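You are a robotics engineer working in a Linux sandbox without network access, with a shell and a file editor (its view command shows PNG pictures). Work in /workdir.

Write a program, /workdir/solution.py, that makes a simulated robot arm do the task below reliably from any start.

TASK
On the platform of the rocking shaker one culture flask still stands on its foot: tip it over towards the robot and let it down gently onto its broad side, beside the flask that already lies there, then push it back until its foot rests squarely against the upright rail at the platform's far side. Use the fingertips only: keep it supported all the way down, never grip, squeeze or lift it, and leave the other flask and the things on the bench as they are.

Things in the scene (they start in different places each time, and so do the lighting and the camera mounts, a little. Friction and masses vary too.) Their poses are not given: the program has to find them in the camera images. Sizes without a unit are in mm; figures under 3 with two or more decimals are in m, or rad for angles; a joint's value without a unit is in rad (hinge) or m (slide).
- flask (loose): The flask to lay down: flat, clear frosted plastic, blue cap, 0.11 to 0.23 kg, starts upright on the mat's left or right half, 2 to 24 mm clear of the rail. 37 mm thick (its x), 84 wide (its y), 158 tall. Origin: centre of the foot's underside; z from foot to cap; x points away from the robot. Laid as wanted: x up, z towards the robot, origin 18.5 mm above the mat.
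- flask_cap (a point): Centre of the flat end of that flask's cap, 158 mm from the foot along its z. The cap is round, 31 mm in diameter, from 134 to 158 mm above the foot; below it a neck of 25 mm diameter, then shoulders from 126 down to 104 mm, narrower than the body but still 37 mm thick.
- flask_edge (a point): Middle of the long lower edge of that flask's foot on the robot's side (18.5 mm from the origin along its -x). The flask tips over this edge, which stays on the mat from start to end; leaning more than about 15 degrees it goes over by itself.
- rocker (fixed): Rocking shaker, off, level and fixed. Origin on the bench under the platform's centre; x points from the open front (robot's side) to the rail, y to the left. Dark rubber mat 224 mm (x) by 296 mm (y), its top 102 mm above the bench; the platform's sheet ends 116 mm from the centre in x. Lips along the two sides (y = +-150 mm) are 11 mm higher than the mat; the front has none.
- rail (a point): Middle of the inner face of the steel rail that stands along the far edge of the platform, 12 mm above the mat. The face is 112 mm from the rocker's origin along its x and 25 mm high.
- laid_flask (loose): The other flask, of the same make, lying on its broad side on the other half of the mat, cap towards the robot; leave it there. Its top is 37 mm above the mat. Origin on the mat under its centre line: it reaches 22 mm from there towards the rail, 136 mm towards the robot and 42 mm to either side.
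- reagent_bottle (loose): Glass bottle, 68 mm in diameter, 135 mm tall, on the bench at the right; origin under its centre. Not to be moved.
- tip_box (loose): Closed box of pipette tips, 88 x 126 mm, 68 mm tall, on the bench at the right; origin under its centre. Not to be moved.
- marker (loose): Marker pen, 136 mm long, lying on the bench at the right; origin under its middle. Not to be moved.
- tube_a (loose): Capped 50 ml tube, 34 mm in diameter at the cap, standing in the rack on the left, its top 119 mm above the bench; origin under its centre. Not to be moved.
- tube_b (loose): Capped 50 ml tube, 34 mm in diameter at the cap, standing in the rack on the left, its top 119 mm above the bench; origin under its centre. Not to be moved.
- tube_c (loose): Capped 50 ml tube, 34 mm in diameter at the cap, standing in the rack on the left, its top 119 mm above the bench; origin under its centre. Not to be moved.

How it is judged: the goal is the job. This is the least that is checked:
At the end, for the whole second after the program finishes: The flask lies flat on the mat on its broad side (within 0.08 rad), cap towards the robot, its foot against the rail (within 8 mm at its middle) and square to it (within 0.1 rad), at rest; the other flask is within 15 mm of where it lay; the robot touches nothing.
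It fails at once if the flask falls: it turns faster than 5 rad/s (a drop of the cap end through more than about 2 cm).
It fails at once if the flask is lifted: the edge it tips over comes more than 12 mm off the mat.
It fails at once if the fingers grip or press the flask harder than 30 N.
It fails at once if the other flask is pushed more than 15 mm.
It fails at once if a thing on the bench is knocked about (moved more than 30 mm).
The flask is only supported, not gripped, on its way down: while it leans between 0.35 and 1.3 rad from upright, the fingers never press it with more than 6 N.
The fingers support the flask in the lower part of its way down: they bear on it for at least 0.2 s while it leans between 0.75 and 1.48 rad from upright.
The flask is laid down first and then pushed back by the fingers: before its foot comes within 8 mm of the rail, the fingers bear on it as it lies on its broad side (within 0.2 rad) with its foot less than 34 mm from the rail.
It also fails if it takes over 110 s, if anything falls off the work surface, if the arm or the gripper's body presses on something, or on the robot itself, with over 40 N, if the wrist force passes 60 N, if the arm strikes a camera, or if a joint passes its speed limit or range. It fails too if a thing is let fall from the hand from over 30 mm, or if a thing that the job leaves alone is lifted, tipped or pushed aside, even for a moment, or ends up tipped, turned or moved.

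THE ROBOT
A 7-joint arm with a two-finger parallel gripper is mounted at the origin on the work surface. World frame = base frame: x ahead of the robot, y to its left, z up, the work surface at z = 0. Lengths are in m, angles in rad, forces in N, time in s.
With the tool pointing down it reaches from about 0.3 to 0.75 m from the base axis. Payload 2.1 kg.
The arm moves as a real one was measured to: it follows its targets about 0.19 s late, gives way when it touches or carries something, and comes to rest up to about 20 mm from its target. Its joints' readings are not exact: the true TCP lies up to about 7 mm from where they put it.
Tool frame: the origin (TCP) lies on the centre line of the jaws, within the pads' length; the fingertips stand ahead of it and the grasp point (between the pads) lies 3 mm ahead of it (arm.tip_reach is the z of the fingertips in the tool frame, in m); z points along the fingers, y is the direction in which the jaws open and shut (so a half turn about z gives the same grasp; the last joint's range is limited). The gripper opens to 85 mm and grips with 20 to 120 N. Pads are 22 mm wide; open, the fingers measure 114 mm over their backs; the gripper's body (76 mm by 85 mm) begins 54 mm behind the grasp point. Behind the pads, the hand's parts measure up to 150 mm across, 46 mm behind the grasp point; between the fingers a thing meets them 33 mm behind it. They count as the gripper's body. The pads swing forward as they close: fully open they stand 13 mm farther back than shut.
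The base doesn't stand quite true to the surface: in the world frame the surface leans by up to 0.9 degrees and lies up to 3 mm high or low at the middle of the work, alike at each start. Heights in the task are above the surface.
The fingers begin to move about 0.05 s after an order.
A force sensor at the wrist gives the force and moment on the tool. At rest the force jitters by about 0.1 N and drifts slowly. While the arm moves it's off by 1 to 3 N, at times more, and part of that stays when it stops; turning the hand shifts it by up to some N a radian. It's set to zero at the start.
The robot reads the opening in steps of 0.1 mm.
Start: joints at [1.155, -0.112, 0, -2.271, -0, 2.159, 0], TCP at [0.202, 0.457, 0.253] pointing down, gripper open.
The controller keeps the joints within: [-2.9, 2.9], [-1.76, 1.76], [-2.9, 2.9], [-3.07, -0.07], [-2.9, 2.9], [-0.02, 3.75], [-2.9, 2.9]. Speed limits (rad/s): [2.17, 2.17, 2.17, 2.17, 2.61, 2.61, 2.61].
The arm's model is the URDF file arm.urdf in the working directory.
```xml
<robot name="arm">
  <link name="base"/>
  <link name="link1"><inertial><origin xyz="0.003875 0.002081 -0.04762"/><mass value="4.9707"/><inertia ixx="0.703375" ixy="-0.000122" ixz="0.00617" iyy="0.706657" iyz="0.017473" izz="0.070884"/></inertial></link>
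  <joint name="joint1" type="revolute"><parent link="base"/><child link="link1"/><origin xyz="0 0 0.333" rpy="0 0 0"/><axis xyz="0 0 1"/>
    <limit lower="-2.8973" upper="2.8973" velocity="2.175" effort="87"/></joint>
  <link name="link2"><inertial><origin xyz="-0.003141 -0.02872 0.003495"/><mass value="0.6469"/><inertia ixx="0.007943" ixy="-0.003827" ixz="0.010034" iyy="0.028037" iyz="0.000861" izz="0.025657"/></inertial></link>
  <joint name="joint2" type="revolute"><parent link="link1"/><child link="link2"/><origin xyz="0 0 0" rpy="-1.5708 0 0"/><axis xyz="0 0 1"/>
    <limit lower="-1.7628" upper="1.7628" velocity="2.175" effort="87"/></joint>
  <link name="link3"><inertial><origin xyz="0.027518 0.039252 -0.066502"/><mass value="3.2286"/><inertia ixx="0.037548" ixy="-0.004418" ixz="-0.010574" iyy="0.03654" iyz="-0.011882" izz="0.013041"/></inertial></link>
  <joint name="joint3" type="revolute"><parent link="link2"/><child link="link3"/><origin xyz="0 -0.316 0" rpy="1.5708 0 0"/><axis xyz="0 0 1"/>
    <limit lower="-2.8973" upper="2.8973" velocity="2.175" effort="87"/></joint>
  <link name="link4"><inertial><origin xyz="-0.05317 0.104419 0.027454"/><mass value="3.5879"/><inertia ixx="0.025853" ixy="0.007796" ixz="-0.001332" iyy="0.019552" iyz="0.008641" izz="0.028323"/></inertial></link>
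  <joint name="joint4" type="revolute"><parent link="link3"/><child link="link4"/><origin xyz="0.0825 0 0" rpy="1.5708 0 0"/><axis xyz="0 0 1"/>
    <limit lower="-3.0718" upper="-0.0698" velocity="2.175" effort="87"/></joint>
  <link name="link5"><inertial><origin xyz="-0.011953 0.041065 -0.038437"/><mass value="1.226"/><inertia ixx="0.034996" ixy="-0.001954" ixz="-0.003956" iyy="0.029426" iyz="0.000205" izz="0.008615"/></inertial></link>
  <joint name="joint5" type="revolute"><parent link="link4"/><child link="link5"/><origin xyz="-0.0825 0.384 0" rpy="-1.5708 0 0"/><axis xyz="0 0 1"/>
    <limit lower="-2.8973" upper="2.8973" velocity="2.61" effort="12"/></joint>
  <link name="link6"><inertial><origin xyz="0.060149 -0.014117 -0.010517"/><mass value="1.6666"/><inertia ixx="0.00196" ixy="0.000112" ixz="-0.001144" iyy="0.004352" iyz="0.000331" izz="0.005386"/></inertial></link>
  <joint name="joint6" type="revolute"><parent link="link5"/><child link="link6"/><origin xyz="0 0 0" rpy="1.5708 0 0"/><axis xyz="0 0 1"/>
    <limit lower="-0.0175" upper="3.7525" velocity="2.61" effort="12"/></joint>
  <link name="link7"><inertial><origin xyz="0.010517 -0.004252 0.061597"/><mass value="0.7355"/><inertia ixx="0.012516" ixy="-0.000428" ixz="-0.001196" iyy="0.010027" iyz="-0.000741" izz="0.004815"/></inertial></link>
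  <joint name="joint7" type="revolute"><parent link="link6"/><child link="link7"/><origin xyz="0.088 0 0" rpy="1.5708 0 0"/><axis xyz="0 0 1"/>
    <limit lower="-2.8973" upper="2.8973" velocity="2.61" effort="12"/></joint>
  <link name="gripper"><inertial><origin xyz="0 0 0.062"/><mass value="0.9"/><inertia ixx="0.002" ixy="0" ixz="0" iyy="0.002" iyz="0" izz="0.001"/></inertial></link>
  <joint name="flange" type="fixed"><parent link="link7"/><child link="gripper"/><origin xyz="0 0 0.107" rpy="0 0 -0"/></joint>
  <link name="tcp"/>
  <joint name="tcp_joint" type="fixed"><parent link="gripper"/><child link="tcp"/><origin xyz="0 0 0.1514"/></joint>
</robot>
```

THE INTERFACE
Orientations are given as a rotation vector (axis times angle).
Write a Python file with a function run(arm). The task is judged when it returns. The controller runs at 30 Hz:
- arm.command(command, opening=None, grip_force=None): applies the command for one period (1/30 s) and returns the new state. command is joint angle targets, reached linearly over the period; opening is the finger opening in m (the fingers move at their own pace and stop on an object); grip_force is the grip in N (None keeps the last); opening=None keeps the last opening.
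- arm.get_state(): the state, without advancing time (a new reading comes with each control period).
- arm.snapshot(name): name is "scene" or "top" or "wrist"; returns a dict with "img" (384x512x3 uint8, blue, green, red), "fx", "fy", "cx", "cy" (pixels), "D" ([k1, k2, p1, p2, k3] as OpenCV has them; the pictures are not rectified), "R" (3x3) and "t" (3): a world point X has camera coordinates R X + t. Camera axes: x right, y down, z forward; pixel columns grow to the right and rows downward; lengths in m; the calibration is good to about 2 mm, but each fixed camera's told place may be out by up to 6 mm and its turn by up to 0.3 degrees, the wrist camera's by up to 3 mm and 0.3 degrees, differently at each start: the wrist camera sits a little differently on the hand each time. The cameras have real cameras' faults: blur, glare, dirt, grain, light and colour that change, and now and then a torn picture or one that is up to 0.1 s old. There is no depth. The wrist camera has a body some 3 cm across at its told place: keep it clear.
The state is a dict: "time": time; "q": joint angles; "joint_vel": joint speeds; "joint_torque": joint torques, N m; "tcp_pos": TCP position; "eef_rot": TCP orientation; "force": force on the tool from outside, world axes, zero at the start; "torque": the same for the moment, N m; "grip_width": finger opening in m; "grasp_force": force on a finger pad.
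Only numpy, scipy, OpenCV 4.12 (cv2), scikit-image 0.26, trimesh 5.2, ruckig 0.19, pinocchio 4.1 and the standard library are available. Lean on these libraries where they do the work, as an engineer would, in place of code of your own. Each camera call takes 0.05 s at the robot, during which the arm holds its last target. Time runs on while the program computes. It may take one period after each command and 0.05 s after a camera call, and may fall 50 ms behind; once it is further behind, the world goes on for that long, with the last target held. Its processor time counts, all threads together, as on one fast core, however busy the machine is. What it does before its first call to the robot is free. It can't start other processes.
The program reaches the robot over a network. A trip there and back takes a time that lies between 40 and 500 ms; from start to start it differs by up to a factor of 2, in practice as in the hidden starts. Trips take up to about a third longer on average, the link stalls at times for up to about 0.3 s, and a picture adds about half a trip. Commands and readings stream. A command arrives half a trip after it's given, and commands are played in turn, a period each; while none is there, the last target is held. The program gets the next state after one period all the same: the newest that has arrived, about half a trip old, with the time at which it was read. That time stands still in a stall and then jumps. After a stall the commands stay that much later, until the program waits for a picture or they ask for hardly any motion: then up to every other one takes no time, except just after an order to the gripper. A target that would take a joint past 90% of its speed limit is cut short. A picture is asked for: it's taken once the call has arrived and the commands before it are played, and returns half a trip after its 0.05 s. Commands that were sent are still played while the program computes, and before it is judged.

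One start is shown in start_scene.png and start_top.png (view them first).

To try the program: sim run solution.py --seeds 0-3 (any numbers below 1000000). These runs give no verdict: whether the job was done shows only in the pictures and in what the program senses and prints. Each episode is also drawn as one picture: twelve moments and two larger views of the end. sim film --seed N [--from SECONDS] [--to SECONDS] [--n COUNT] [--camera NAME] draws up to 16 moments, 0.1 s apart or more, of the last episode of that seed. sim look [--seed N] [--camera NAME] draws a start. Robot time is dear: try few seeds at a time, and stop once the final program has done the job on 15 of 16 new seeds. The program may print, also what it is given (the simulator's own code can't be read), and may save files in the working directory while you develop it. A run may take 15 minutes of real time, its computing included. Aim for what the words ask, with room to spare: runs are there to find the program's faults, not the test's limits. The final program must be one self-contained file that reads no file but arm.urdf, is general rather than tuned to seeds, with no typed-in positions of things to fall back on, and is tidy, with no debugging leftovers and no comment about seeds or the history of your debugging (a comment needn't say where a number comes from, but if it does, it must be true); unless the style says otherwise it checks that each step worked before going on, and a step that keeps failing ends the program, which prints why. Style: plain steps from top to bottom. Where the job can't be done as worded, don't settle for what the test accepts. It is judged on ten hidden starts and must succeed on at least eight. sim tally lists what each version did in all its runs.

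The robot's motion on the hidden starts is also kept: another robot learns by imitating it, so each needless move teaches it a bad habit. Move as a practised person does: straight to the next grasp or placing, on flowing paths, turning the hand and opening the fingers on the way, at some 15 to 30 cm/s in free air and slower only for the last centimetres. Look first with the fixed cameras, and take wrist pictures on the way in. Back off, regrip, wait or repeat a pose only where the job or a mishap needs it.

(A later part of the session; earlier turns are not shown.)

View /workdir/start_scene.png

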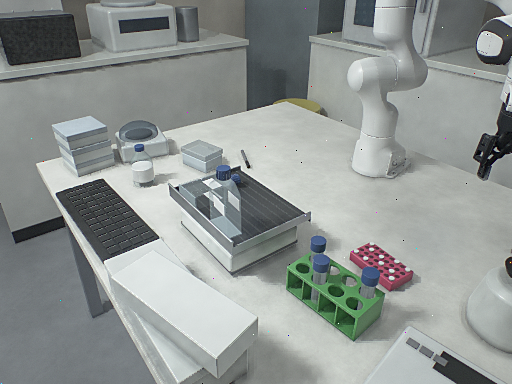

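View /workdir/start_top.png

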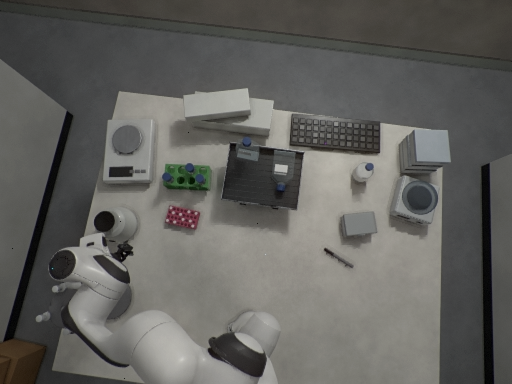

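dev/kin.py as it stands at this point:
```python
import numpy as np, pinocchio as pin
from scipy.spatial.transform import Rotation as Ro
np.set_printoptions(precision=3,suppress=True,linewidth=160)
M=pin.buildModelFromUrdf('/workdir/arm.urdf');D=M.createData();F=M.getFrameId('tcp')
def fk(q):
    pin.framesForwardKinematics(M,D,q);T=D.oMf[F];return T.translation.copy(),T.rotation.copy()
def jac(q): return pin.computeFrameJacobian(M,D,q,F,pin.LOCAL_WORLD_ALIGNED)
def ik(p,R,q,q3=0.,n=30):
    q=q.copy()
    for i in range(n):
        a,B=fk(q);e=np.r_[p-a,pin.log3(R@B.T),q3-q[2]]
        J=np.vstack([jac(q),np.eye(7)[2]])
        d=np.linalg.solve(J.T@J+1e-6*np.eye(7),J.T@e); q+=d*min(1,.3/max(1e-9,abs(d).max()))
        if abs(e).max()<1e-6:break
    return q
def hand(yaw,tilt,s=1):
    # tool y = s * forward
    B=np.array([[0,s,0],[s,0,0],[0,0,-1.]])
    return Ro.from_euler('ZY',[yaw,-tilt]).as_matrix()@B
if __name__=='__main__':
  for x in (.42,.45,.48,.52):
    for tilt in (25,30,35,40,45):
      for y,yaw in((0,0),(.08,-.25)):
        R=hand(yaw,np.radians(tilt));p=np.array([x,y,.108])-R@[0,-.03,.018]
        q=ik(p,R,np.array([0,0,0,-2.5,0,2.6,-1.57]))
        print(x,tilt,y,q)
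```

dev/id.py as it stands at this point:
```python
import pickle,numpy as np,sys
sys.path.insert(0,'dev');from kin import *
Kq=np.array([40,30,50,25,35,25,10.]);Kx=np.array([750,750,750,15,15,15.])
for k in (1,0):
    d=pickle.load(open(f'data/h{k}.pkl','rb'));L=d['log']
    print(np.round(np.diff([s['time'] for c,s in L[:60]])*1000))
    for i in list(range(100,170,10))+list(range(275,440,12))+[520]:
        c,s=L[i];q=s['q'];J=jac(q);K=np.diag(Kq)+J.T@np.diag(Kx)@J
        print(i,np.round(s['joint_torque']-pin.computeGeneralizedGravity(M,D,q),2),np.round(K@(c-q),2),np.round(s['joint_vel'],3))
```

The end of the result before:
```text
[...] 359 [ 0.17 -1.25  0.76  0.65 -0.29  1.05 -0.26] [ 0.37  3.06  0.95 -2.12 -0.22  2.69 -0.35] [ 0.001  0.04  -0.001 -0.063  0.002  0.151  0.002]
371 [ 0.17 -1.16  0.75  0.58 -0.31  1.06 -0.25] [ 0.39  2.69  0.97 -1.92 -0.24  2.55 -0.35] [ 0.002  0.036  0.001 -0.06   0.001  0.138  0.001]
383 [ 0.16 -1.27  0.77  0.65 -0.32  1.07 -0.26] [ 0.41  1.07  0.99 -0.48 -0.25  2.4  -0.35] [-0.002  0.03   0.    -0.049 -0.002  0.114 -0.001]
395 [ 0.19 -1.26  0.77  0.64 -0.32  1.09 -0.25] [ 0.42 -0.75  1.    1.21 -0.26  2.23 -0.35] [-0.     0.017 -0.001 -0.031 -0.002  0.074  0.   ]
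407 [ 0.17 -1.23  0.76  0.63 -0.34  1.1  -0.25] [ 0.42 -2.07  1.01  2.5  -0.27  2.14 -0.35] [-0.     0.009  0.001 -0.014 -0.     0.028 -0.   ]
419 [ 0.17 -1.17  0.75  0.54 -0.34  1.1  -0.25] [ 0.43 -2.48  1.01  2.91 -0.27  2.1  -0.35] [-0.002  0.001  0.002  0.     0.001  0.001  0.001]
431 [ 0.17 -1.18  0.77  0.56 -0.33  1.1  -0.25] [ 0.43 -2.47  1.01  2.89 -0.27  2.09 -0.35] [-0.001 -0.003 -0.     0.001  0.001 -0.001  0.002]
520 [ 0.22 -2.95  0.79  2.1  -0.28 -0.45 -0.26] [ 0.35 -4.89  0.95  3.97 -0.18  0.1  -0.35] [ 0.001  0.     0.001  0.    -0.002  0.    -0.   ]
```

```bash
cd /workdir; cat > dev/id.py <<'E'
import pickle,numpy as np,sys
sys.path.insert(0,'dev');from kin import *
FF=M.getFrameId('gripper')
for k in (1,0):
  d=pickle.load(open(f'data/h{k}.pkl','rb'));L=d['log']
  t=np.array([s['time'] for c,s in L]);C=np.array([c for c,s in L])
  for fr in (F,FF):
    best=[]
    for lag in np.arange(8,22,.5):
      A=[];b=[]
      for i in list(range(200,435))+list(range(470,520)):
        s=L[i][1];q=s['q'];off=np.median(t[i-15:i+15]-np.arange(i-15,min(i+15,len(t)))/30) if (i<420 or i>455) else None
        if off is None: continue
        x=(s['time']-off)*30-lag
        c=np.array([np.interp(x,np.arange(len(C)),C[:,j]) for j in range(7)]);e=c-q;v=s['joint_vel']
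        J=pin.computeFrameJacobian(M,D,q,fr,pin.LOCAL_WORLD_ALIGNED);P=J[:3].T@J[:3];Q=J[3:].T@J[3:]
        A.append(np.column_stack([np.diag(e),P@e,Q@e,-np.diag(v),-P@v,-Q@v]));b.append(s['joint_torque']-pin.computeGeneralizedGravity(M,D,q))
      A=np.vstack(A);b=np.concatenate(b);x=np.linalg.lstsq(A,b,rcond=None)[0];best.append((np.std(A@x-b),lag,x))
    print(k,fr,*min(best,key=lambda z:z[0]))
E
python3 dev/id.py
```

```text
1 19 0.1423298814020431 13.5 [ 75.765  61.154 -20.515  26.333  35.724  24.536   9.402 264.864   4.952  10.859  12.373   1.356   6.104   4.52    3.03   -0.15   12.083  -3.704]
1 17 0.08779718505465971 13.5 [ 53.63   43.684  19.359  23.606  34.27   25.784   7.392 349.311  13.029   5.173   9.784  -7.45    5.003   1.681   3.56    0.734  36.024   0.374]
0 19 0.12895255857926752 11.5 [ 10.78   60.624  74.05   28.169 163.287  25.217  17.935 287.403   3.135   4.989  10.693   2.649   6.547   2.665   1.658   2.844   6.745  -2.694]
0 17 0.053343692249656 11.5 [ 44.115  42.496  45.918  25.86   63.023  25.696   5.386 365.597  13.12   -9.529   8.185  -8.773   5.612  -2.219   1.962  -3.67   28.815   2.055]
```

```bash
cd /workdir; cat > dev/id.py <<'E'
import pickle,numpy as np,sys
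sys.path.insert(0,'dev');from kin import *
FF=M.getFrameId('gripper')
Kq=np.array([40,30,50,25,35,25,10.]);Kx=np.array([400,400,400,15,15,15.])
Dq=np.array([4,6,5,5,3,2,1.]);Dx=np.array([37,37,37,2,2,2.])
for k in (1,0):
    d=pickle.load(open(f'data/h{k}.pkl','rb'));L=d['log']
    for i in [0,110,165,280,431,520]:
        c,s=L[i];q=s['q'];J=pin.computeFrameJacobian(M,D,q,FF,pin.LOCAL_WORLD_ALIGNED);K=np.diag(Kq)+J.T@np.diag(Kx)@J
        print(i,np.round(s['joint_torque']-pin.computeGeneralizedGravity(M,D,q),2),np.round(K@(c-q),2))
    Jt=jac(L[431][1]['q']);print(np.linalg.inv((Jt@np.linalg.inv(K)@Jt.T)[:3,:3]))
    print(np.linalg.eigvals(np.linalg.solve(K,np.diag(Dq)+J.T@np.diag(Dx)@J)))
    for i in list(range(10,100,8))+list(range(180,280,10))+list(range(450,520,10)):
        s=L[i][1];q=s['q'];v=s['joint_vel']
        print(i,np.round(s['joint_torque']-pin.computeGeneralizedGravity(M,D,q),2),np.round(v,2))
E
python3 dev/id.py
```

```text
0 [ 0.15 -1.04  0.16  0.67  0.01  0.2   0.06] [-0. -0. -0.  0.  0. -0. -0.]
110 [-0.34 -1.36  0.55  2.21  0.01 -0.6  -0.34] [-0.21 -0.99  0.61  2.16 -0.03 -0.55 -0.38]
165 [ 0.54 -1.67  0.87  2.12  0.06  0.67 -0.2 ] [ 0.7  -1.47  0.92  2.14  0.05  0.7  -0.25]
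280 [-0.83 -3.   -0.25  0.68  0.84  1.03 -0.32] [-0.73 -2.86 -0.1   0.79  0.84  1.08 -0.42]
431 [-0.84 -1.16 -0.26  0.58  0.83  1.09 -0.32] [-0.73 -1.07 -0.14  0.75  0.86  1.15 -0.43]
520 [-0.29 -2.89  0.18  2.11  0.48 -0.42 -0.19] [-0.23 -2.78  0.26  2.22  0.51 -0.38 -0.28]
[[ 698.33   -53.083 -304.461]
 [ -53.083  457.121   65.191]
 [-304.461   65.191  584.306]]
[0.155 0.121 0.101 0.093 0.095 0.096 0.109]
10 [ 0.15 -1.04  0.15  0.67  0.01  0.19  0.07] [-0. -0. -0.  0. -0. -0.  0.]
18 [-0.35 -1.05 -0.22  0.73 -0.03  0.18 -0.  ] [-0.    0.02 -0.   -0.   -0.   -0.    0.  ]
26 [-1.28 -1.15 -0.93  2.04 -0.21  0.24 -0.37] [-0.12  0.   -0.   -0.   -0.   -0.   -0.11]
34 [-1.4  -0.68 -1.22  2.18 -0.23 -0.55 -0.37] [-0.35  0.06 -0.    0.14 -0.   -0.   -0.4 ]
42 [-1.34 -0.99 -1.22  2.04 -0.27 -0.69 -0.36] [-0.55  0.15 -0.01  0.3  -0.   -0.15 -0.66]
50 [ 3.39 -1.11  2.59  0.72  0.01 -0.81 -0.19] [-0.65  0.19 -0.03  0.37 -0.   -0.17 -0.72]
58 [-2.55 -1.42 -2.08  2.03 -0.34 -0.71 -0.36] [-0.75  0.2   0.    0.42 -0.   -0.21 -0.9 ]
66 [-0.   -1.62 -0.11  1.57 -0.19 -0.79 -0.32] [-0.85  0.23 -0.01  0.47 -0.   -0.23 -0.99]
74 [ 0.57 -1.77  0.51  1.76 -0.08 -0.74 -0.3 ] [-0.7   0.19  0.    0.39 -0.   -0.21 -0.83]
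82 [ 0.94 -1.59  0.95  1.83 -0.   -0.7  -0.29] [-0.53  0.15  0.    0.3  -0.   -0.16 -0.64]
90 [ 1.1  -1.48  1.28  1.93  0.07 -0.67 -0.28] [-0.33  0.1   0.    0.2   0.   -0.1  -0.39]
98 [ 0.64 -1.4   1.15  2.04  0.09 -0.62 -0.3 ] [-0.11  0.05 -0.    0.09  0.   -0.04 -0.14]
180 [ 0.55 -1.68  0.85  2.11  0.06  0.65 -0.19] [-0. -0.  0.  0.  0. -0. -0.]
190 [ 0.49 -1.93  0.79  2.    0.06  0.76 -0.19] [-0. -0.  0.  0. -0. -0. -0.]
200 [-0.25 -4.04  0.29  0.44  0.05  0.82 -0.22] [-0.   -0.02 -0.   -0.04  0.    0.08  0.  ]
210 [-1.22 -4.18 -0.39  0.56  0.1   0.83 -0.33] [-0.01 -0.25 -0.   -0.35 -0.    0.22 -0.01]
220 [-0.9  -3.62 -0.2   0.47  0.3   0.83 -0.33] [-0.03 -0.36  0.   -0.51  0.    0.31 -0.03]
230 [-0.87 -3.32 -0.22  0.57  0.5   0.89 -0.34] [-0.03 -0.41  0.   -0.58 -0.    0.35 -0.03]
240 [-0.87 -3.16 -0.24  0.68  0.65  0.95 -0.32] [-0.03 -0.36  0.   -0.52 -0.    0.31 -0.03]
250 [-0.81 -2.84 -0.21  0.87  0.76  0.99 -0.33] [-0.02 -0.28 -0.   -0.4   0.    0.23 -0.02]
260 [-0.81 -2.75 -0.23  0.95  0.83  1.03 -0.33] [-0.01 -0.15  0.   -0.2   0.    0.12 -0.01]
270 [-0.83 -2.88 -0.23  0.81  0.83  1.04 -0.33] [-0.   -0.03 -0.   -0.04  0.    0.02 -0.  ]
450 [-0.83 -1.14 -0.24  0.59  0.83  1.1  -0.34] [-0. -0.  0.  0. -0.  0. -0.]
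460 [-0.81 -1.36 -0.25  0.85  0.83  1.01 -0.33] [-0.  0.  0.  0.  0. -0.  0.]
470 [-0.71 -3.04 -0.17  2.41  0.76 -0.32 -0.31] [ 0.   -0.    0.    0.04  0.    0.   -0.  ]
480 [-0.58 -3.29 -0.05  2.12  0.66 -0.39 -0.26] [ 0.   -0.08 -0.    0.13 -0.   -0.3  -0.  ]
490 [-0.44 -2.94  0.07  2.05  0.57 -0.41 -0.22] [-0.   -0.08 -0.    0.11  0.   -0.28  0.  ]
500 [-0.3  -2.69  0.15  1.89  0.51 -0.43 -0.2 ] [ 0.   -0.05 -0.    0.07 -0.   -0.17 -0.  ]
510 [-0.27 -2.79  0.17  1.99  0.49 -0.44 -0.19] [-0.   -0.   -0.    0.01 -0.   -0.03  0.  ]
0 [ 0.16 -1.04  0.16  0.67  0.01  0.17  0.06] [-0.  0. -0.  0. -0. -0. -0.]
110 [-0.34 -1.4   0.44  2.23 -0.02 -0.59 -0.33] [-0.28 -1.01  0.43  2.16 -0.05 -0.56 -0.38]
165 [-0.57 -1.69  0.28  2.11 -0.04  0.68 -0.31] [-0.46 -1.47  0.3   2.14 -0.06  0.7  -0.38]
280 [ 0.18 -3.04  0.77  0.65 -0.24  1.02 -0.27] [ 0.23 -2.89  0.85  0.79 -0.24  1.08 -0.35]
431 [ 0.17 -1.18  0.77  0.56 -0.33  1.1  -0.25] [ 0.24 -1.09  0.84  0.73 -0.31  1.15 -0.35]
520 [ 0.22 -2.95  0.79  2.1  -0.28 -0.45 -0.26] [ 0.23 -2.82  0.85  2.21 -0.25 -0.38 -0.35]
[[ 706.423    4.477 -308.738]
 [   4.477  444.726   -4.742]
 [-308.738   -4.742  582.101]]
[0.154 0.121 0.109 0.101 0.093 0.095 0.096]
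10 [ 0.15 -0.65  0.16  0.36  0.    0.1   0.05] [-0.  0. -0.  0. -0.  0.  0.]
18 [-0.65 -1.12 -0.43  1.04 -0.09  0.2  -0.13] [-0.02  0.01  0.   -0.    0.    0.    0.  ]
26 [-1.29 -0.92 -1.02  2.42 -0.22  0.04 -0.37] [-0.18  0.01  0.    0.04 -0.   -0.   -0.23]
34 [-1.24 -0.71 -1.1   2.17 -0.22 -0.68 -0.36] [-0.35  0.09 -0.    0.2   0.   -0.05 -0.48]
42 [-1.17 -0.98 -1.07  1.99 -0.24 -0.69 -0.35] [-0.54  0.17 -0.01  0.35 -0.   -0.17 -0.73]
50 [-0.01 -1.19 -0.16  1.57 -0.17 -0.75 -0.32] [-0.67  0.22 -0.01  0.45 -0.   -0.22 -0.9 ]
58 [-0.82 -1.41 -0.75  1.8  -0.23 -0.73 -0.33] [-0.7   0.23 -0.01  0.47 -0.   -0.23 -0.96]
66 [ 0.13 -1.57  0.06  1.71 -0.14 -0.74 -0.31] [-0.69  0.23 -0.    0.46  0.   -0.23 -0.93]
74 [ 0.65 -1.61  0.6   1.8  -0.05 -0.72 -0.29] [-0.55  0.19  0.    0.37  0.   -0.19 -0.75]
82 [ 0.96 -1.53  0.99  1.9   0.02 -0.67 -0.28] [-0.38  0.14  0.    0.27 -0.   -0.14 -0.53]
90 [ 0.69 -1.48  1.02  2.03  0.04 -0.64 -0.29] [-0.15  0.07  0.    0.13  0.   -0.07 -0.23]
98 [ 0.04 -1.45  0.67  2.1   0.02 -0.62 -0.32] [-0.03  0.03  0.    0.05  0.   -0.02 -0.06]
180 [-0.56 -1.7   0.27  2.1  -0.03  0.66 -0.33] [-0.  0.  0.  0.  0.  0. -0.]
190 [-0.56 -2.6   0.26  1.59 -0.05  0.85 -0.31] [-0.   -0.    0.    0.   -0.    0.02 -0.  ]
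200 [-0.55 -4.34  0.27  0.49 -0.04  0.8  -0.32] [-0.   -0.05  0.   -0.09 -0.    0.1  -0.  ]
210 [-0.39 -4.02  0.35  0.52 -0.07  0.82 -0.29] [-0.   -0.29 -0.   -0.4   0.    0.25 -0.  ]
220 [-0.2  -3.59  0.49  0.48 -0.1   0.83 -0.29] [-0.   -0.39 -0.   -0.54  0.    0.34 -0.  ]
230 [-0.03 -3.32  0.63  0.56 -0.15  0.9  -0.29] [ 0.   -0.42  0.   -0.59 -0.    0.35  0.  ]
240 [ 0.11 -3.    0.73  0.76 -0.2   0.95 -0.27] [-0.   -0.36 -0.   -0.52 -0.    0.3  -0.  ]
250 [ 0.15 -2.86  0.74  0.9  -0.23  1.01 -0.28] [-0.   -0.25  0.   -0.36 -0.    0.21  0.  ]
260 [ 0.18 -2.82  0.76  0.94 -0.24  1.01 -0.26] [-0.   -0.12 -0.   -0.16  0.    0.09  0.  ]
270 [ 0.16 -2.96  0.76  0.73 -0.24  1.03 -0.25] [ 0.   -0.01  0.   -0.01  0.    0.   -0.  ]
450 [ 0.15 -1.18  0.78  0.56 -0.33  1.09 -0.26] [ 0.  0.  0. -0. -0. -0. -0.]
460 [ 0.2  -1.83  0.77  1.3  -0.34  0.78 -0.25] [ 0.  0. -0.  0.  0.  0. -0.]
470 [ 0.22 -3.56  0.81  2.46 -0.34 -0.41 -0.25] [ 0.   -0.01  0.    0.09 -0.   -0.14  0.  ]
480 [ 0.21 -3.17  0.81  2.01 -0.31 -0.41 -0.25] [ 0.   -0.09 -0.    0.13 -0.   -0.31  0.  ]
490 [ 0.2  -2.81  0.81  1.9  -0.28 -0.44 -0.27] [ 0.   -0.07  0.    0.1   0.   -0.25  0.  ]
500 [ 0.21 -2.72  0.81  1.88 -0.26 -0.43 -0.27] [ 0.   -0.03 -0.    0.05 -0.   -0.11  0.  ]
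510 [ 0.21 -2.95  0.8   2.08 -0.28 -0.43 -0.27] [ 0.  0. -0. -0. -0. -0. -0.]
```

```bash
cd /workdir; cat > dev/v3.py <<'E'
import pickle,cv2,numpy as np,sys
def ortho(c,z,x0=.44,x1=.78,y0=-.24,y1=.16,r=.0007):
    X,Y=np.meshgrid(np.arange(x1,x0,-r),np.arange(y1,y0,-r),indexing='ij')
    P=np.stack([X,Y,X*0+z],-1).reshape(-1,3)
    K=np.array([[c['fx'],0,c['cx']],[0,c['fy'],c['cy']],[0,0,1]])
    u=cv2.projectPoints(P,cv2.Rodrigues(c['R'])[0],c['t'],K,np.array(c['D']))[0].reshape(*X.shape,2).astype('f4')
    return cv2.remap(c['img'],u[...,0],u[...,1],cv2.INTER_CUBIC)
rows=[]
for k in (0,1):
    d=pickle.load(open(f'data/h{k}.pkl','rb'))
    rows.append(np.hstack([ortho(d[w],.102) for w in('top','w1','w3')]))
cv2.imwrite('pics/o.png',np.vstack(rows))
rows=[]
for k in (0,1):
    d=pickle.load(open(f'data/h{k}.pkl','rb'))
    rows.append(np.hstack([cv2.resize(d['w1']['img'][50:250,180:400],None,fx=3,fy=3,interpolation=cv2.INTER_CUBIC),cv2.resize(d['w3']['img'][100:300,30:250],None,fx=3,fy=3,interpolation=cv2.INTER_CUBIC)]))
cv2.imwrite('pics/o2.png',np.vstack(rows))
E
python3 dev/v3.py
```

View /workdir/pics/o.png

View /workdir/pics/o2.png

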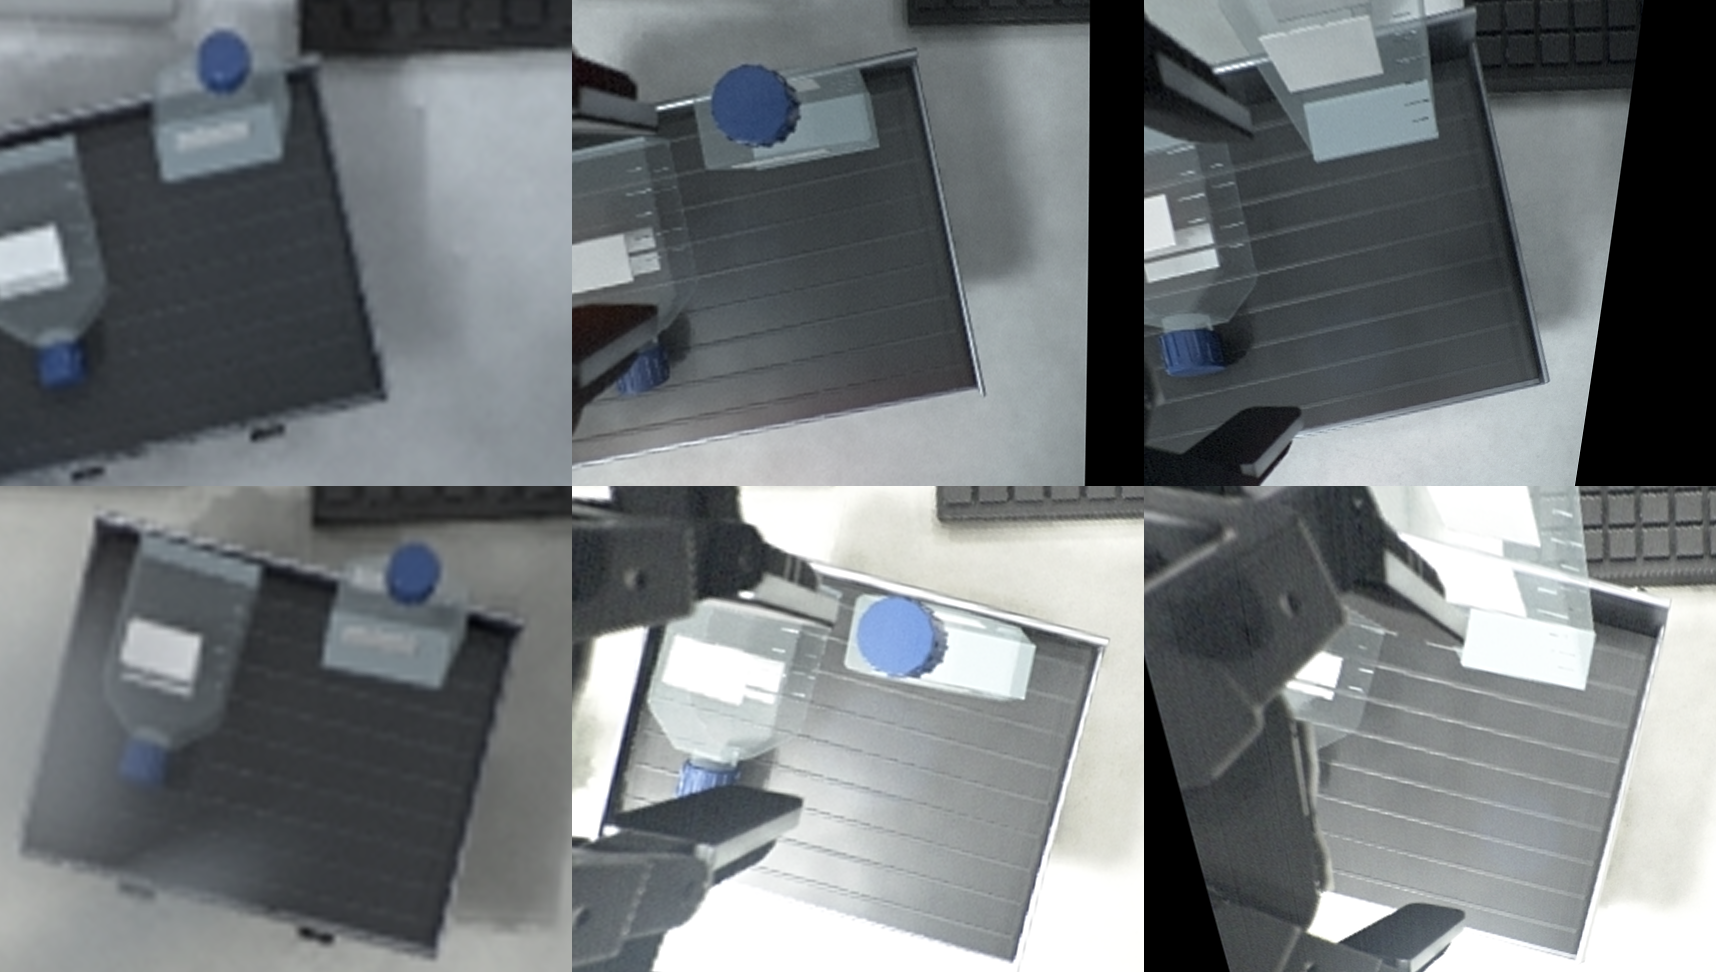

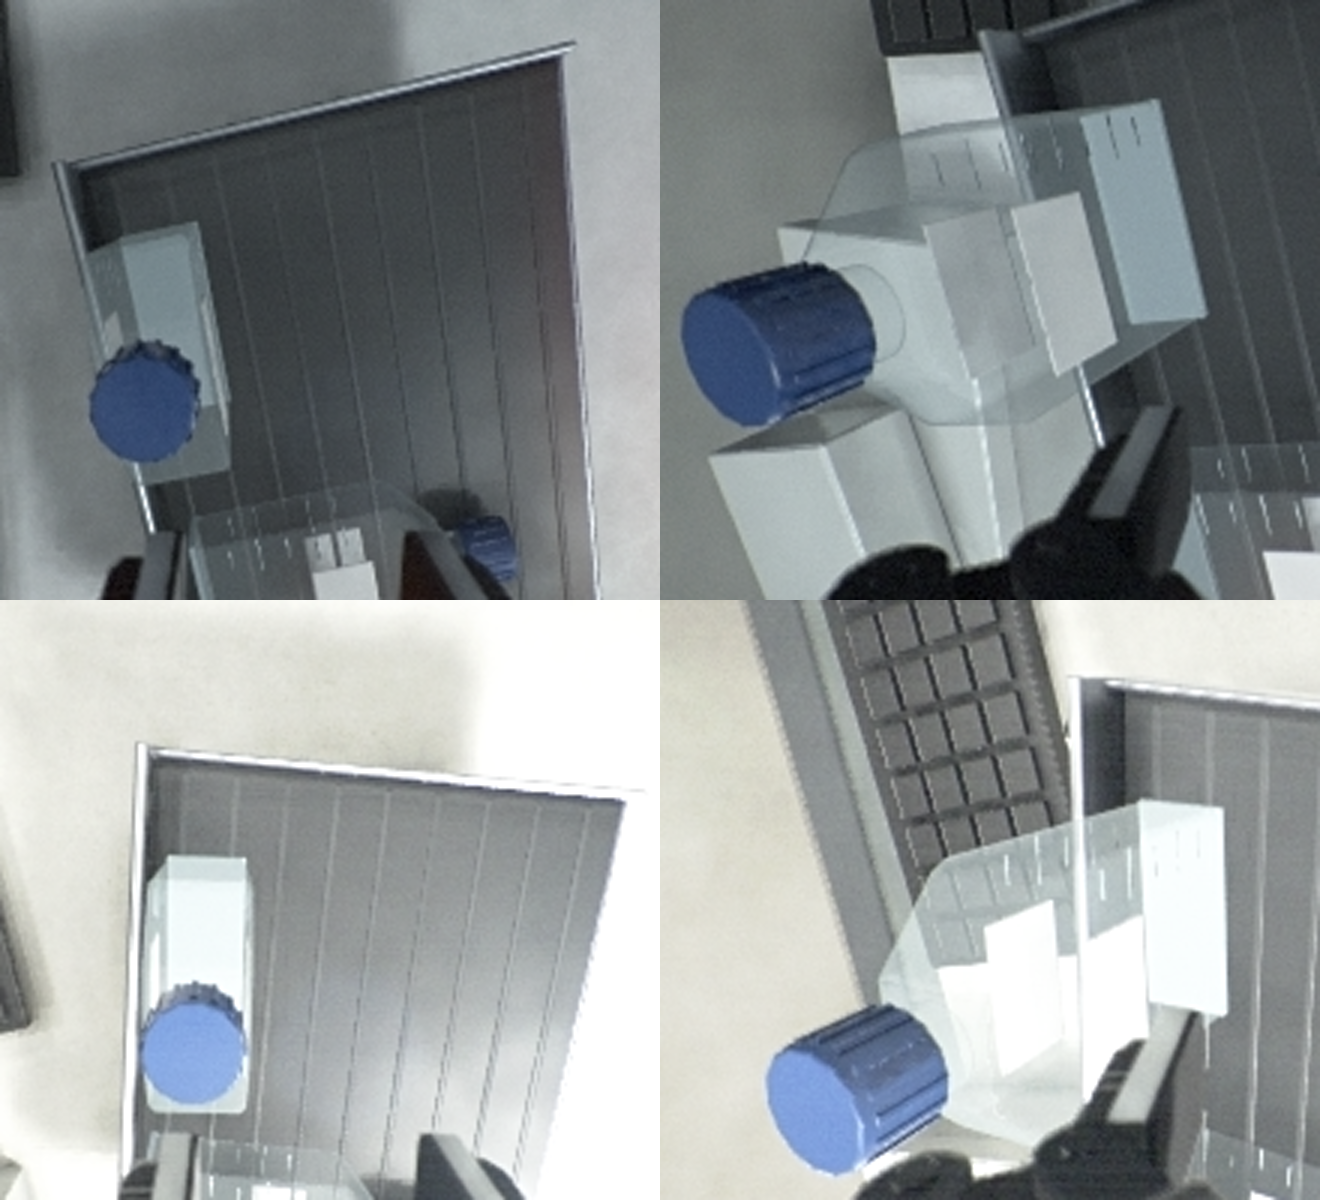

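```bash
cd /workdir; cat > solution.py <<'E'
"""Lay the upright culture flask down on the rocker and push it back against the rail.

The cap is taken loosely between the open fingers. The far finger tips the flask past its
balance, the near finger carries the cap down to the mat and slides out from under it, and
the same fingertip then pushes on the cap's flat end until the foot meets the rail.
"""
from dataclasses import dataclass, replace

import cv2
import numpy as np
import pinocchio as pin
import ruckig
from scipy.optimize import least_squares
from scipy.spatial.transform import Rotation, Slerp

cv2.setNumThreads(1)
DT = 1 / 30
UP = np.array([0.0, 0.0, 1.0])

# Sizes of the things, in m.
MAT_TOP, MAT_X, LIP_Y, LIP_HEIGHT, RAIL_HEIGHT = 0.102, 0.112, 0.150, 0.011, 0.025
THICK, WIDE, TALL, BODY_TOP = 0.037, 0.084, 0.158, 0.104
CAP_RADIUS, CAP_BOTTOM = 0.0155, 0.134
RAIL_GAP = (0.002, 0.024)
PAD_THICK, FULLY_OPEN = 0.008, 0.085

# How the job is done.
TILT = np.radians(38)        # forward tilt of the hand once the flask is down
ENTRY_OPENING = 0.056        # finger opening on the way over the cap
PLAY = 0.007                 # least slack of the cap between the fingers
DEPTH = (0.020, 0.015)       # from the cap's rim to the fingertip: upright, at the mat
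PUSH_HEIGHT = 0.017          # of the pushing fingertip above the mat
STAND_OFF = 0.011            # of the fingertip from the cap before the push
CREEP = 0.014                # speed when feeling for a contact
TRIES = 3


class Failure(Exception):
    """A step did not work; the message says why."""


def smooth(x):
    x = np.clip(x, 0.0, 1.0)
    return x * x * (3 - 2 * x)


def turn(yaw, pitch=0.0):
    """Rotation to a heading, then pitched so that its z leans towards the robot."""
    return Rotation.from_euler("ZY", [yaw, -pitch]).as_matrix()


@dataclass
class Flask:
    """The flask as it pivots about the near edge of its foot."""
    edge: np.ndarray
    yaw: float
    lean: float = 0.0

    def at(self, points):
        """World positions of points given in the flask's own frame."""
        return self.edge + (np.asarray(points) + [THICK / 2, 0, 0]) @ turn(self.yaw, self.lean).T

    def moved(self, change):
        return replace(self, edge=self.edge + change[:3], yaw=self.yaw + change[3])


# ---------------------------------------------------------------- vision

class Picture:
    def __init__(self, shot):
        self.K = np.array([[shot["fx"], 0, shot["cx"]], [0, shot["fy"], shot["cy"]], [0, 0, 1]])
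        self.D, self.R, self.t = (np.array(shot[key], float) for key in "DRt")
        self.eye = -self.R.T @ self.t
        colour = cv2.GaussianBlur(cv2.medianBlur(shot["img"], 3).astype(np.float32), (0, 0), 0.7)
        blue, _, red = cv2.split(colour)
        self.grey = colour.mean(axis=2)
        self.blue = blue - red
        self.blueness = self.blue / (blue + red + 20)
        self.blueness -= np.median(self.blueness[::4, ::4])

    def project(self, points):
        seen = np.asarray(points).reshape(-1, 3) @ self.R.T + self.t
        x, y = seen[:, 0] / seen[:, 2], seen[:, 1] / seen[:, 2]
        k1, k2, p1, p2, k3 = self.D
        r2 = x * x + y * y
        radial = 1 + r2 * (k1 + r2 * (k2 + r2 * k3))
        bent = np.column_stack([x * radial + 2 * p1 * x * y + p2 * (r2 + 2 * x * x),
                                y * radial + 2 * p2 * x * y + p1 * (r2 + 2 * y * y)])
        return bent * self.K.diagonal()[:2] + self.K[:2, 2]

    def blue_spots(self, height, least_area):
        """Where the blue patches would lie if they were at this height."""
        _, _, stats, centres = cv2.connectedComponentsWithStats(np.uint8(self.blueness > 0.15))
        spots = []
        for centre in centres[1:][stats[1:, cv2.CC_STAT_AREA] >= least_area]:
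            ray = self.R.T @ np.append(cv2.undistortPoints(centre[None, None], self.K, self.D), 1)
            spots.append(self.eye + ray * (height - self.eye[2]) / ray[2])
        return spots

    def line(self, start, end, bright_side, count):
        """Pixels along a straight edge, and their normals towards a point on its bright side."""
        pixels = self.project(np.vstack([np.linspace(start, end, count), bright_side]))
        along = pixels[-2] - pixels[0]
        normal = np.array([-along[1], along[0]]) / np.linalg.norm(along)
        normal *= np.sign(normal @ (pixels[-1] - pixels[0]))
        return self.grey, pixels[:-1], np.tile(normal, (count, 1))

    def cap_outline(self, flask):
        """Pixels around the cap's silhouette, and their inward normals."""
        angles = np.linspace(0, 2 * np.pi, 48, endpoint=False)
        ring = np.column_stack([np.cos(angles), np.sin(angles)])
        rims = [np.column_stack([CAP_RADIUS * ring, np.full(len(ring), z)]) for z in (CAP_BOTTOM, TALL)]
        pixels = self.project(flask.at(np.vstack(rims)))
        return self.blue, pixels[np.argmax(ring @ pixels.T, axis=1)], -ring


def sample(channel, pixels):
    return cv2.remap(channel, pixels.astype(np.float32), None, cv2.INTER_LINEAR,
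                     borderMode=cv2.BORDER_REPLICATE)


def fit_edges(edges_of, spread, reaches):
    """Fit a change of pose so that the model's edges lie on the picture's.

    edges_of(change) lists (channel, pixels, normals towards the bright side); spread is how far
    each part of the change is expected to go; reaches are the search ranges in pixels, coarse
    to fine. Returns the change and, for each edge, the share of it that was found in place.
    """
    spread = np.asarray(spread)
    change = np.zeros(len(spread))
    for reach in reaches:
        steps = np.arange(-reach, reach + 0.01, 0.25)
        found = []
        for channel, pixels, normals in edges_of(change):
            across = pixels[:, None] + steps[None, :, None] * normals[:, None]
            rise = sample(channel, across + normals[:, None]) - sample(channel, across - normals[:, None])
            best = rise.argmax(axis=1)
            clear = (rise.max(axis=1) > 3) & (best > 0) & (best < len(steps) - 1)
            found.append((across[np.arange(len(best)), best], normals, clear))

        def misses(trial):
            return [((pixels - target) * normals).sum(axis=1)
                    for (_, pixels, _), (target, normals, _) in zip(edges_of(trial), found)]

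        used = np.concatenate([clear for _, _, clear in found])
        change = least_squares(lambda trial: np.append(np.concatenate(misses(trial))[used], trial / spread),
                               change, x_scale=spread, loss="cauchy", f_scale=max(0.7, reach / 4),
                               max_nfev=6).x
    return change, [np.mean(clear & (abs(miss) < 1.2)) for miss, (_, _, clear) in zip(misses(change), found)]


def find_rocker(picture):
    """Centre and yaw of the dark mat in the overhead picture, or None."""
    cell, half = 0.005, 44
    xs, ys = np.arange(0.2, 1.0, cell), np.arange(-0.55, 0.55, cell)
    grid = np.stack([*np.meshgrid(xs, ys, indexing="ij"), np.full((len(xs), len(ys)), MAT_TOP)], axis=-1)
    plan = np.log(sample(picture.grey, picture.project(grid).reshape(len(xs), len(ys), 2)) + 10)
    u, v = np.mgrid[-half:half + 1, -half:half + 1] * cell
    matches = []
    for yaw in np.arange(-0.6, 0.61, 0.05):
        outside = np.maximum(abs(u * np.cos(yaw) + v * np.sin(yaw)) - MAT_X - cell,
                             abs(v * np.cos(yaw) - u * np.sin(yaw)) - LIP_Y)
        border, mat = (outside > 0) & (outside < 0.02), (outside <= 0) & (outside > -0.04)
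        contrast = cv2.matchTemplate(plan, np.float32(border / border.sum() - mat / mat.sum()), cv2.TM_CCORR)
        i, j = np.unravel_index(contrast.argmax(), contrast.shape)
        matches.append((contrast[i, j], xs[i + half], ys[j + half], yaw))
    rough = np.array(max(matches)[1:])

    def outline(change):
        x, y, yaw = rough + change
        sides = [([-MAT_X, -0.14, 0], [-MAT_X, 0.14, 0], [-0.2, 0, 0]),
                 ([MAT_X, -0.14, RAIL_HEIGHT], [MAT_X, 0.14, RAIL_HEIGHT], [0.2, 0, 0]),
                 ([-0.1, LIP_Y, LIP_HEIGHT], [0.1, LIP_Y, LIP_HEIGHT], [0, 0.2, 0]),
                 ([-0.1, -LIP_Y, LIP_HEIGHT], [0.1, -LIP_Y, LIP_HEIGHT], [0, -0.2, 0])]
        return [picture.line(*side, 30) for side in np.array(sides) @ turn(yaw).T + [x, y, MAT_TOP]]

    change, shares = fit_edges(outline, [0.02, 0.02, 0.1], [4, 2.5])
    x, y, yaw = rough + change
    return (np.array([x, y, MAT_TOP]), yaw) if np.mean(shares) > 0.5 else None


def find_standing(picture, centre, yaw):
    """The flask whose cap is seen at full height just before the rail, or None."""
    expected = MAT_X - THICK / 2 - np.mean(RAIL_GAP)
    height = (CAP_BOTTOM + TALL) / 2
    spots = [turn(yaw).T @ (spot - centre) for spot in picture.blue_spots(MAT_TOP + height, 20)]
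    spots = [spot for spot in spots if abs(spot[0] - expected) < 0.03 and abs(spot[1]) < LIP_Y - 0.025]
    if not spots:
        return None
    x, y, _ = min(spots, key=lambda spot: abs(spot[0] - expected))
    return Flask(centre + turn(yaw) @ [x - THICK / 2, y, 0], yaw)


def aim_at_cap(picture, flask):
    """The flask shifted over the mat to the nearest cap in a wrist picture, or None."""
    cap = flask.at([0, 0, (CAP_BOTTOM + TALL) / 2])
    shift = min((spot - cap for spot in picture.blue_spots(cap[2], 300)), key=np.linalg.norm, default=None)
    if shift is None or np.linalg.norm(shift) > 0.035:
        return None
    return flask.moved(np.append(shift, 0))


def measure_standing(picture, guess):
    """Place, height and yaw of the upright flask from its cap and its foot, or None."""
    guess = aim_at_cap(picture, guess)
    if guess is None:
        return None
    x, y = THICK / 2, WIDE / 2

    def edges(change):
        flask = guess.moved(change)
        sides = [([-x, -0.9 * y, 0], [-x, 0.9 * y, 0], 40), ([x, -0.9 * y, 0], [x, 0.9 * y, 0], 12),
                 ([-0.8 * x, y, 0], [0.8 * x, y, 0], 10), ([-0.8 * x, -y, 0], [0.8 * x, -y, 0], 10)]
        return [picture.cap_outline(flask)] + [picture.line(*flask.at([a, b, [0, 0, 0]]), n) for a, b, n in sides]

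    change, shares = fit_edges(edges, [0.01, 0.01, 0.01, 0.1], [7, 4, 2.5])
    return guess.moved(change) if shares[0] > 0.6 and shares[1] > 0.6 else None
E
cat > dev/v4.py <<'E'
import pickle,cv2,numpy as np,sys,time,glob
sys.path.insert(0,'.');import solution as S
np.set_printoptions(precision=4,suppress=True)
orig=S.fit_edges;last={}
def spy(e,*a):
    c,s=orig(e,*a);last['e']=e(c);last['s']=np.round(s,2);return c,s
S.fit_edges=spy
def draw(img,k=3,size=110):
    px=np.vstack([p for _,p,_ in last['e']]);c=np.clip(((px.min(0)+px.max(0))/2).astype(int),size,[512-size,384-size]);o=c-size
    im=cv2.resize(img[o[1]:o[1]+2*size,o[0]:o[0]+2*size],None,fx=k,fy=k,interpolation=cv2.INTER_CUBIC)
    for p in px: cv2.circle(im,tuple(np.round((p-o+.5)*k-.5).astype(int).tolist()),1,(0,0,255),-1)
    return im
if __name__=='__main__':
  rows=[]
  for k in (0,1):
    d=pickle.load(open(f'data/h{k}.pkl','rb'))
    t=time.process_time();p=S.Picture(d['top']);r=S.find_rocker(p);f=S.find_standing(p,*r);print(r,f,last['s'],time.process_time()-t,S.find_standing(S.Picture(d['scene']),*r));row=[draw(d['top']['img'],4,55)]
    for w in ('w1','w2','w3'):
        t=time.process_time();print(w,S.measure_standing(S.Picture(d[w]),f),last['s'],time.process_time()-t);row.append(draw(d[w]['img'],2))
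    rows.append(np.hstack(row))
  cv2.imwrite('pics/o.png',np.vstack(rows))
E
OMP_NUM_THREADS=1 python3 dev/v4.py
```

View /workdir/pics/o.png

```text
(array([0.5827, 0.0614, 0.102 ]), np.float64(0.22033650831550322)) Flask(edge=array([0.6603, 0.0025, 0.102 ]), yaw=np.float64(0.22033650831550322), lean=0.0) [0.73 0.9  1.   1.  ] 0.0374507 Flask(edge=array([ 0.6673, -0.0098,  0.102 ]), yaw=np.float64(0.22033650831550322), lean=0.0)
w1 Flask(edge=array([ 0.6687, -0.0097,  0.1051]), yaw=np.float64(0.1783894782471322), lean=0.0) [0.67 1.   0.17 0.4  0.  ] 0.04038044000000002
w2 None [0.38 0.57 0.33 0.2  0.7 ] 0.04183815000000002
w3 Flask(edge=array([ 0.672 , -0.0034,  0.1076]), yaw=np.float64(0.19964596545825858), lean=0.0) [0.88 1.   0.   1.   0.  ] 0.03858598999999996
(array([ 0.5995, -0.0258,  0.102 ]), np.float64(-0.24598686871118153)) Flask(edge=array([ 0.6462, -0.1064,  0.102 ]), yaw=np.float64(-0.24598686871118153), lean=0.0) [0.77 0.57 1.   1.  ] 0.0331091 Flask(edge=array([ 0.6303, -0.1178,  0.102 ]), yaw=np.float64(-0.24598686871118153), lean=0.0)
w1 None [0.46 0.45 0.17 0.   1.  ] 0.037882709999999986
w2 None [0.56 0.82 0.33 0.1  1.  ] 0.0392196199999999
w3 Flask(edge=array([ 0.6435, -0.1058,  0.106 ]), yaw=np.float64(-0.1878366844267113), lean=0.0) [0.9 1.  0.  0.1 0.2] 0.03563011999999999
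```

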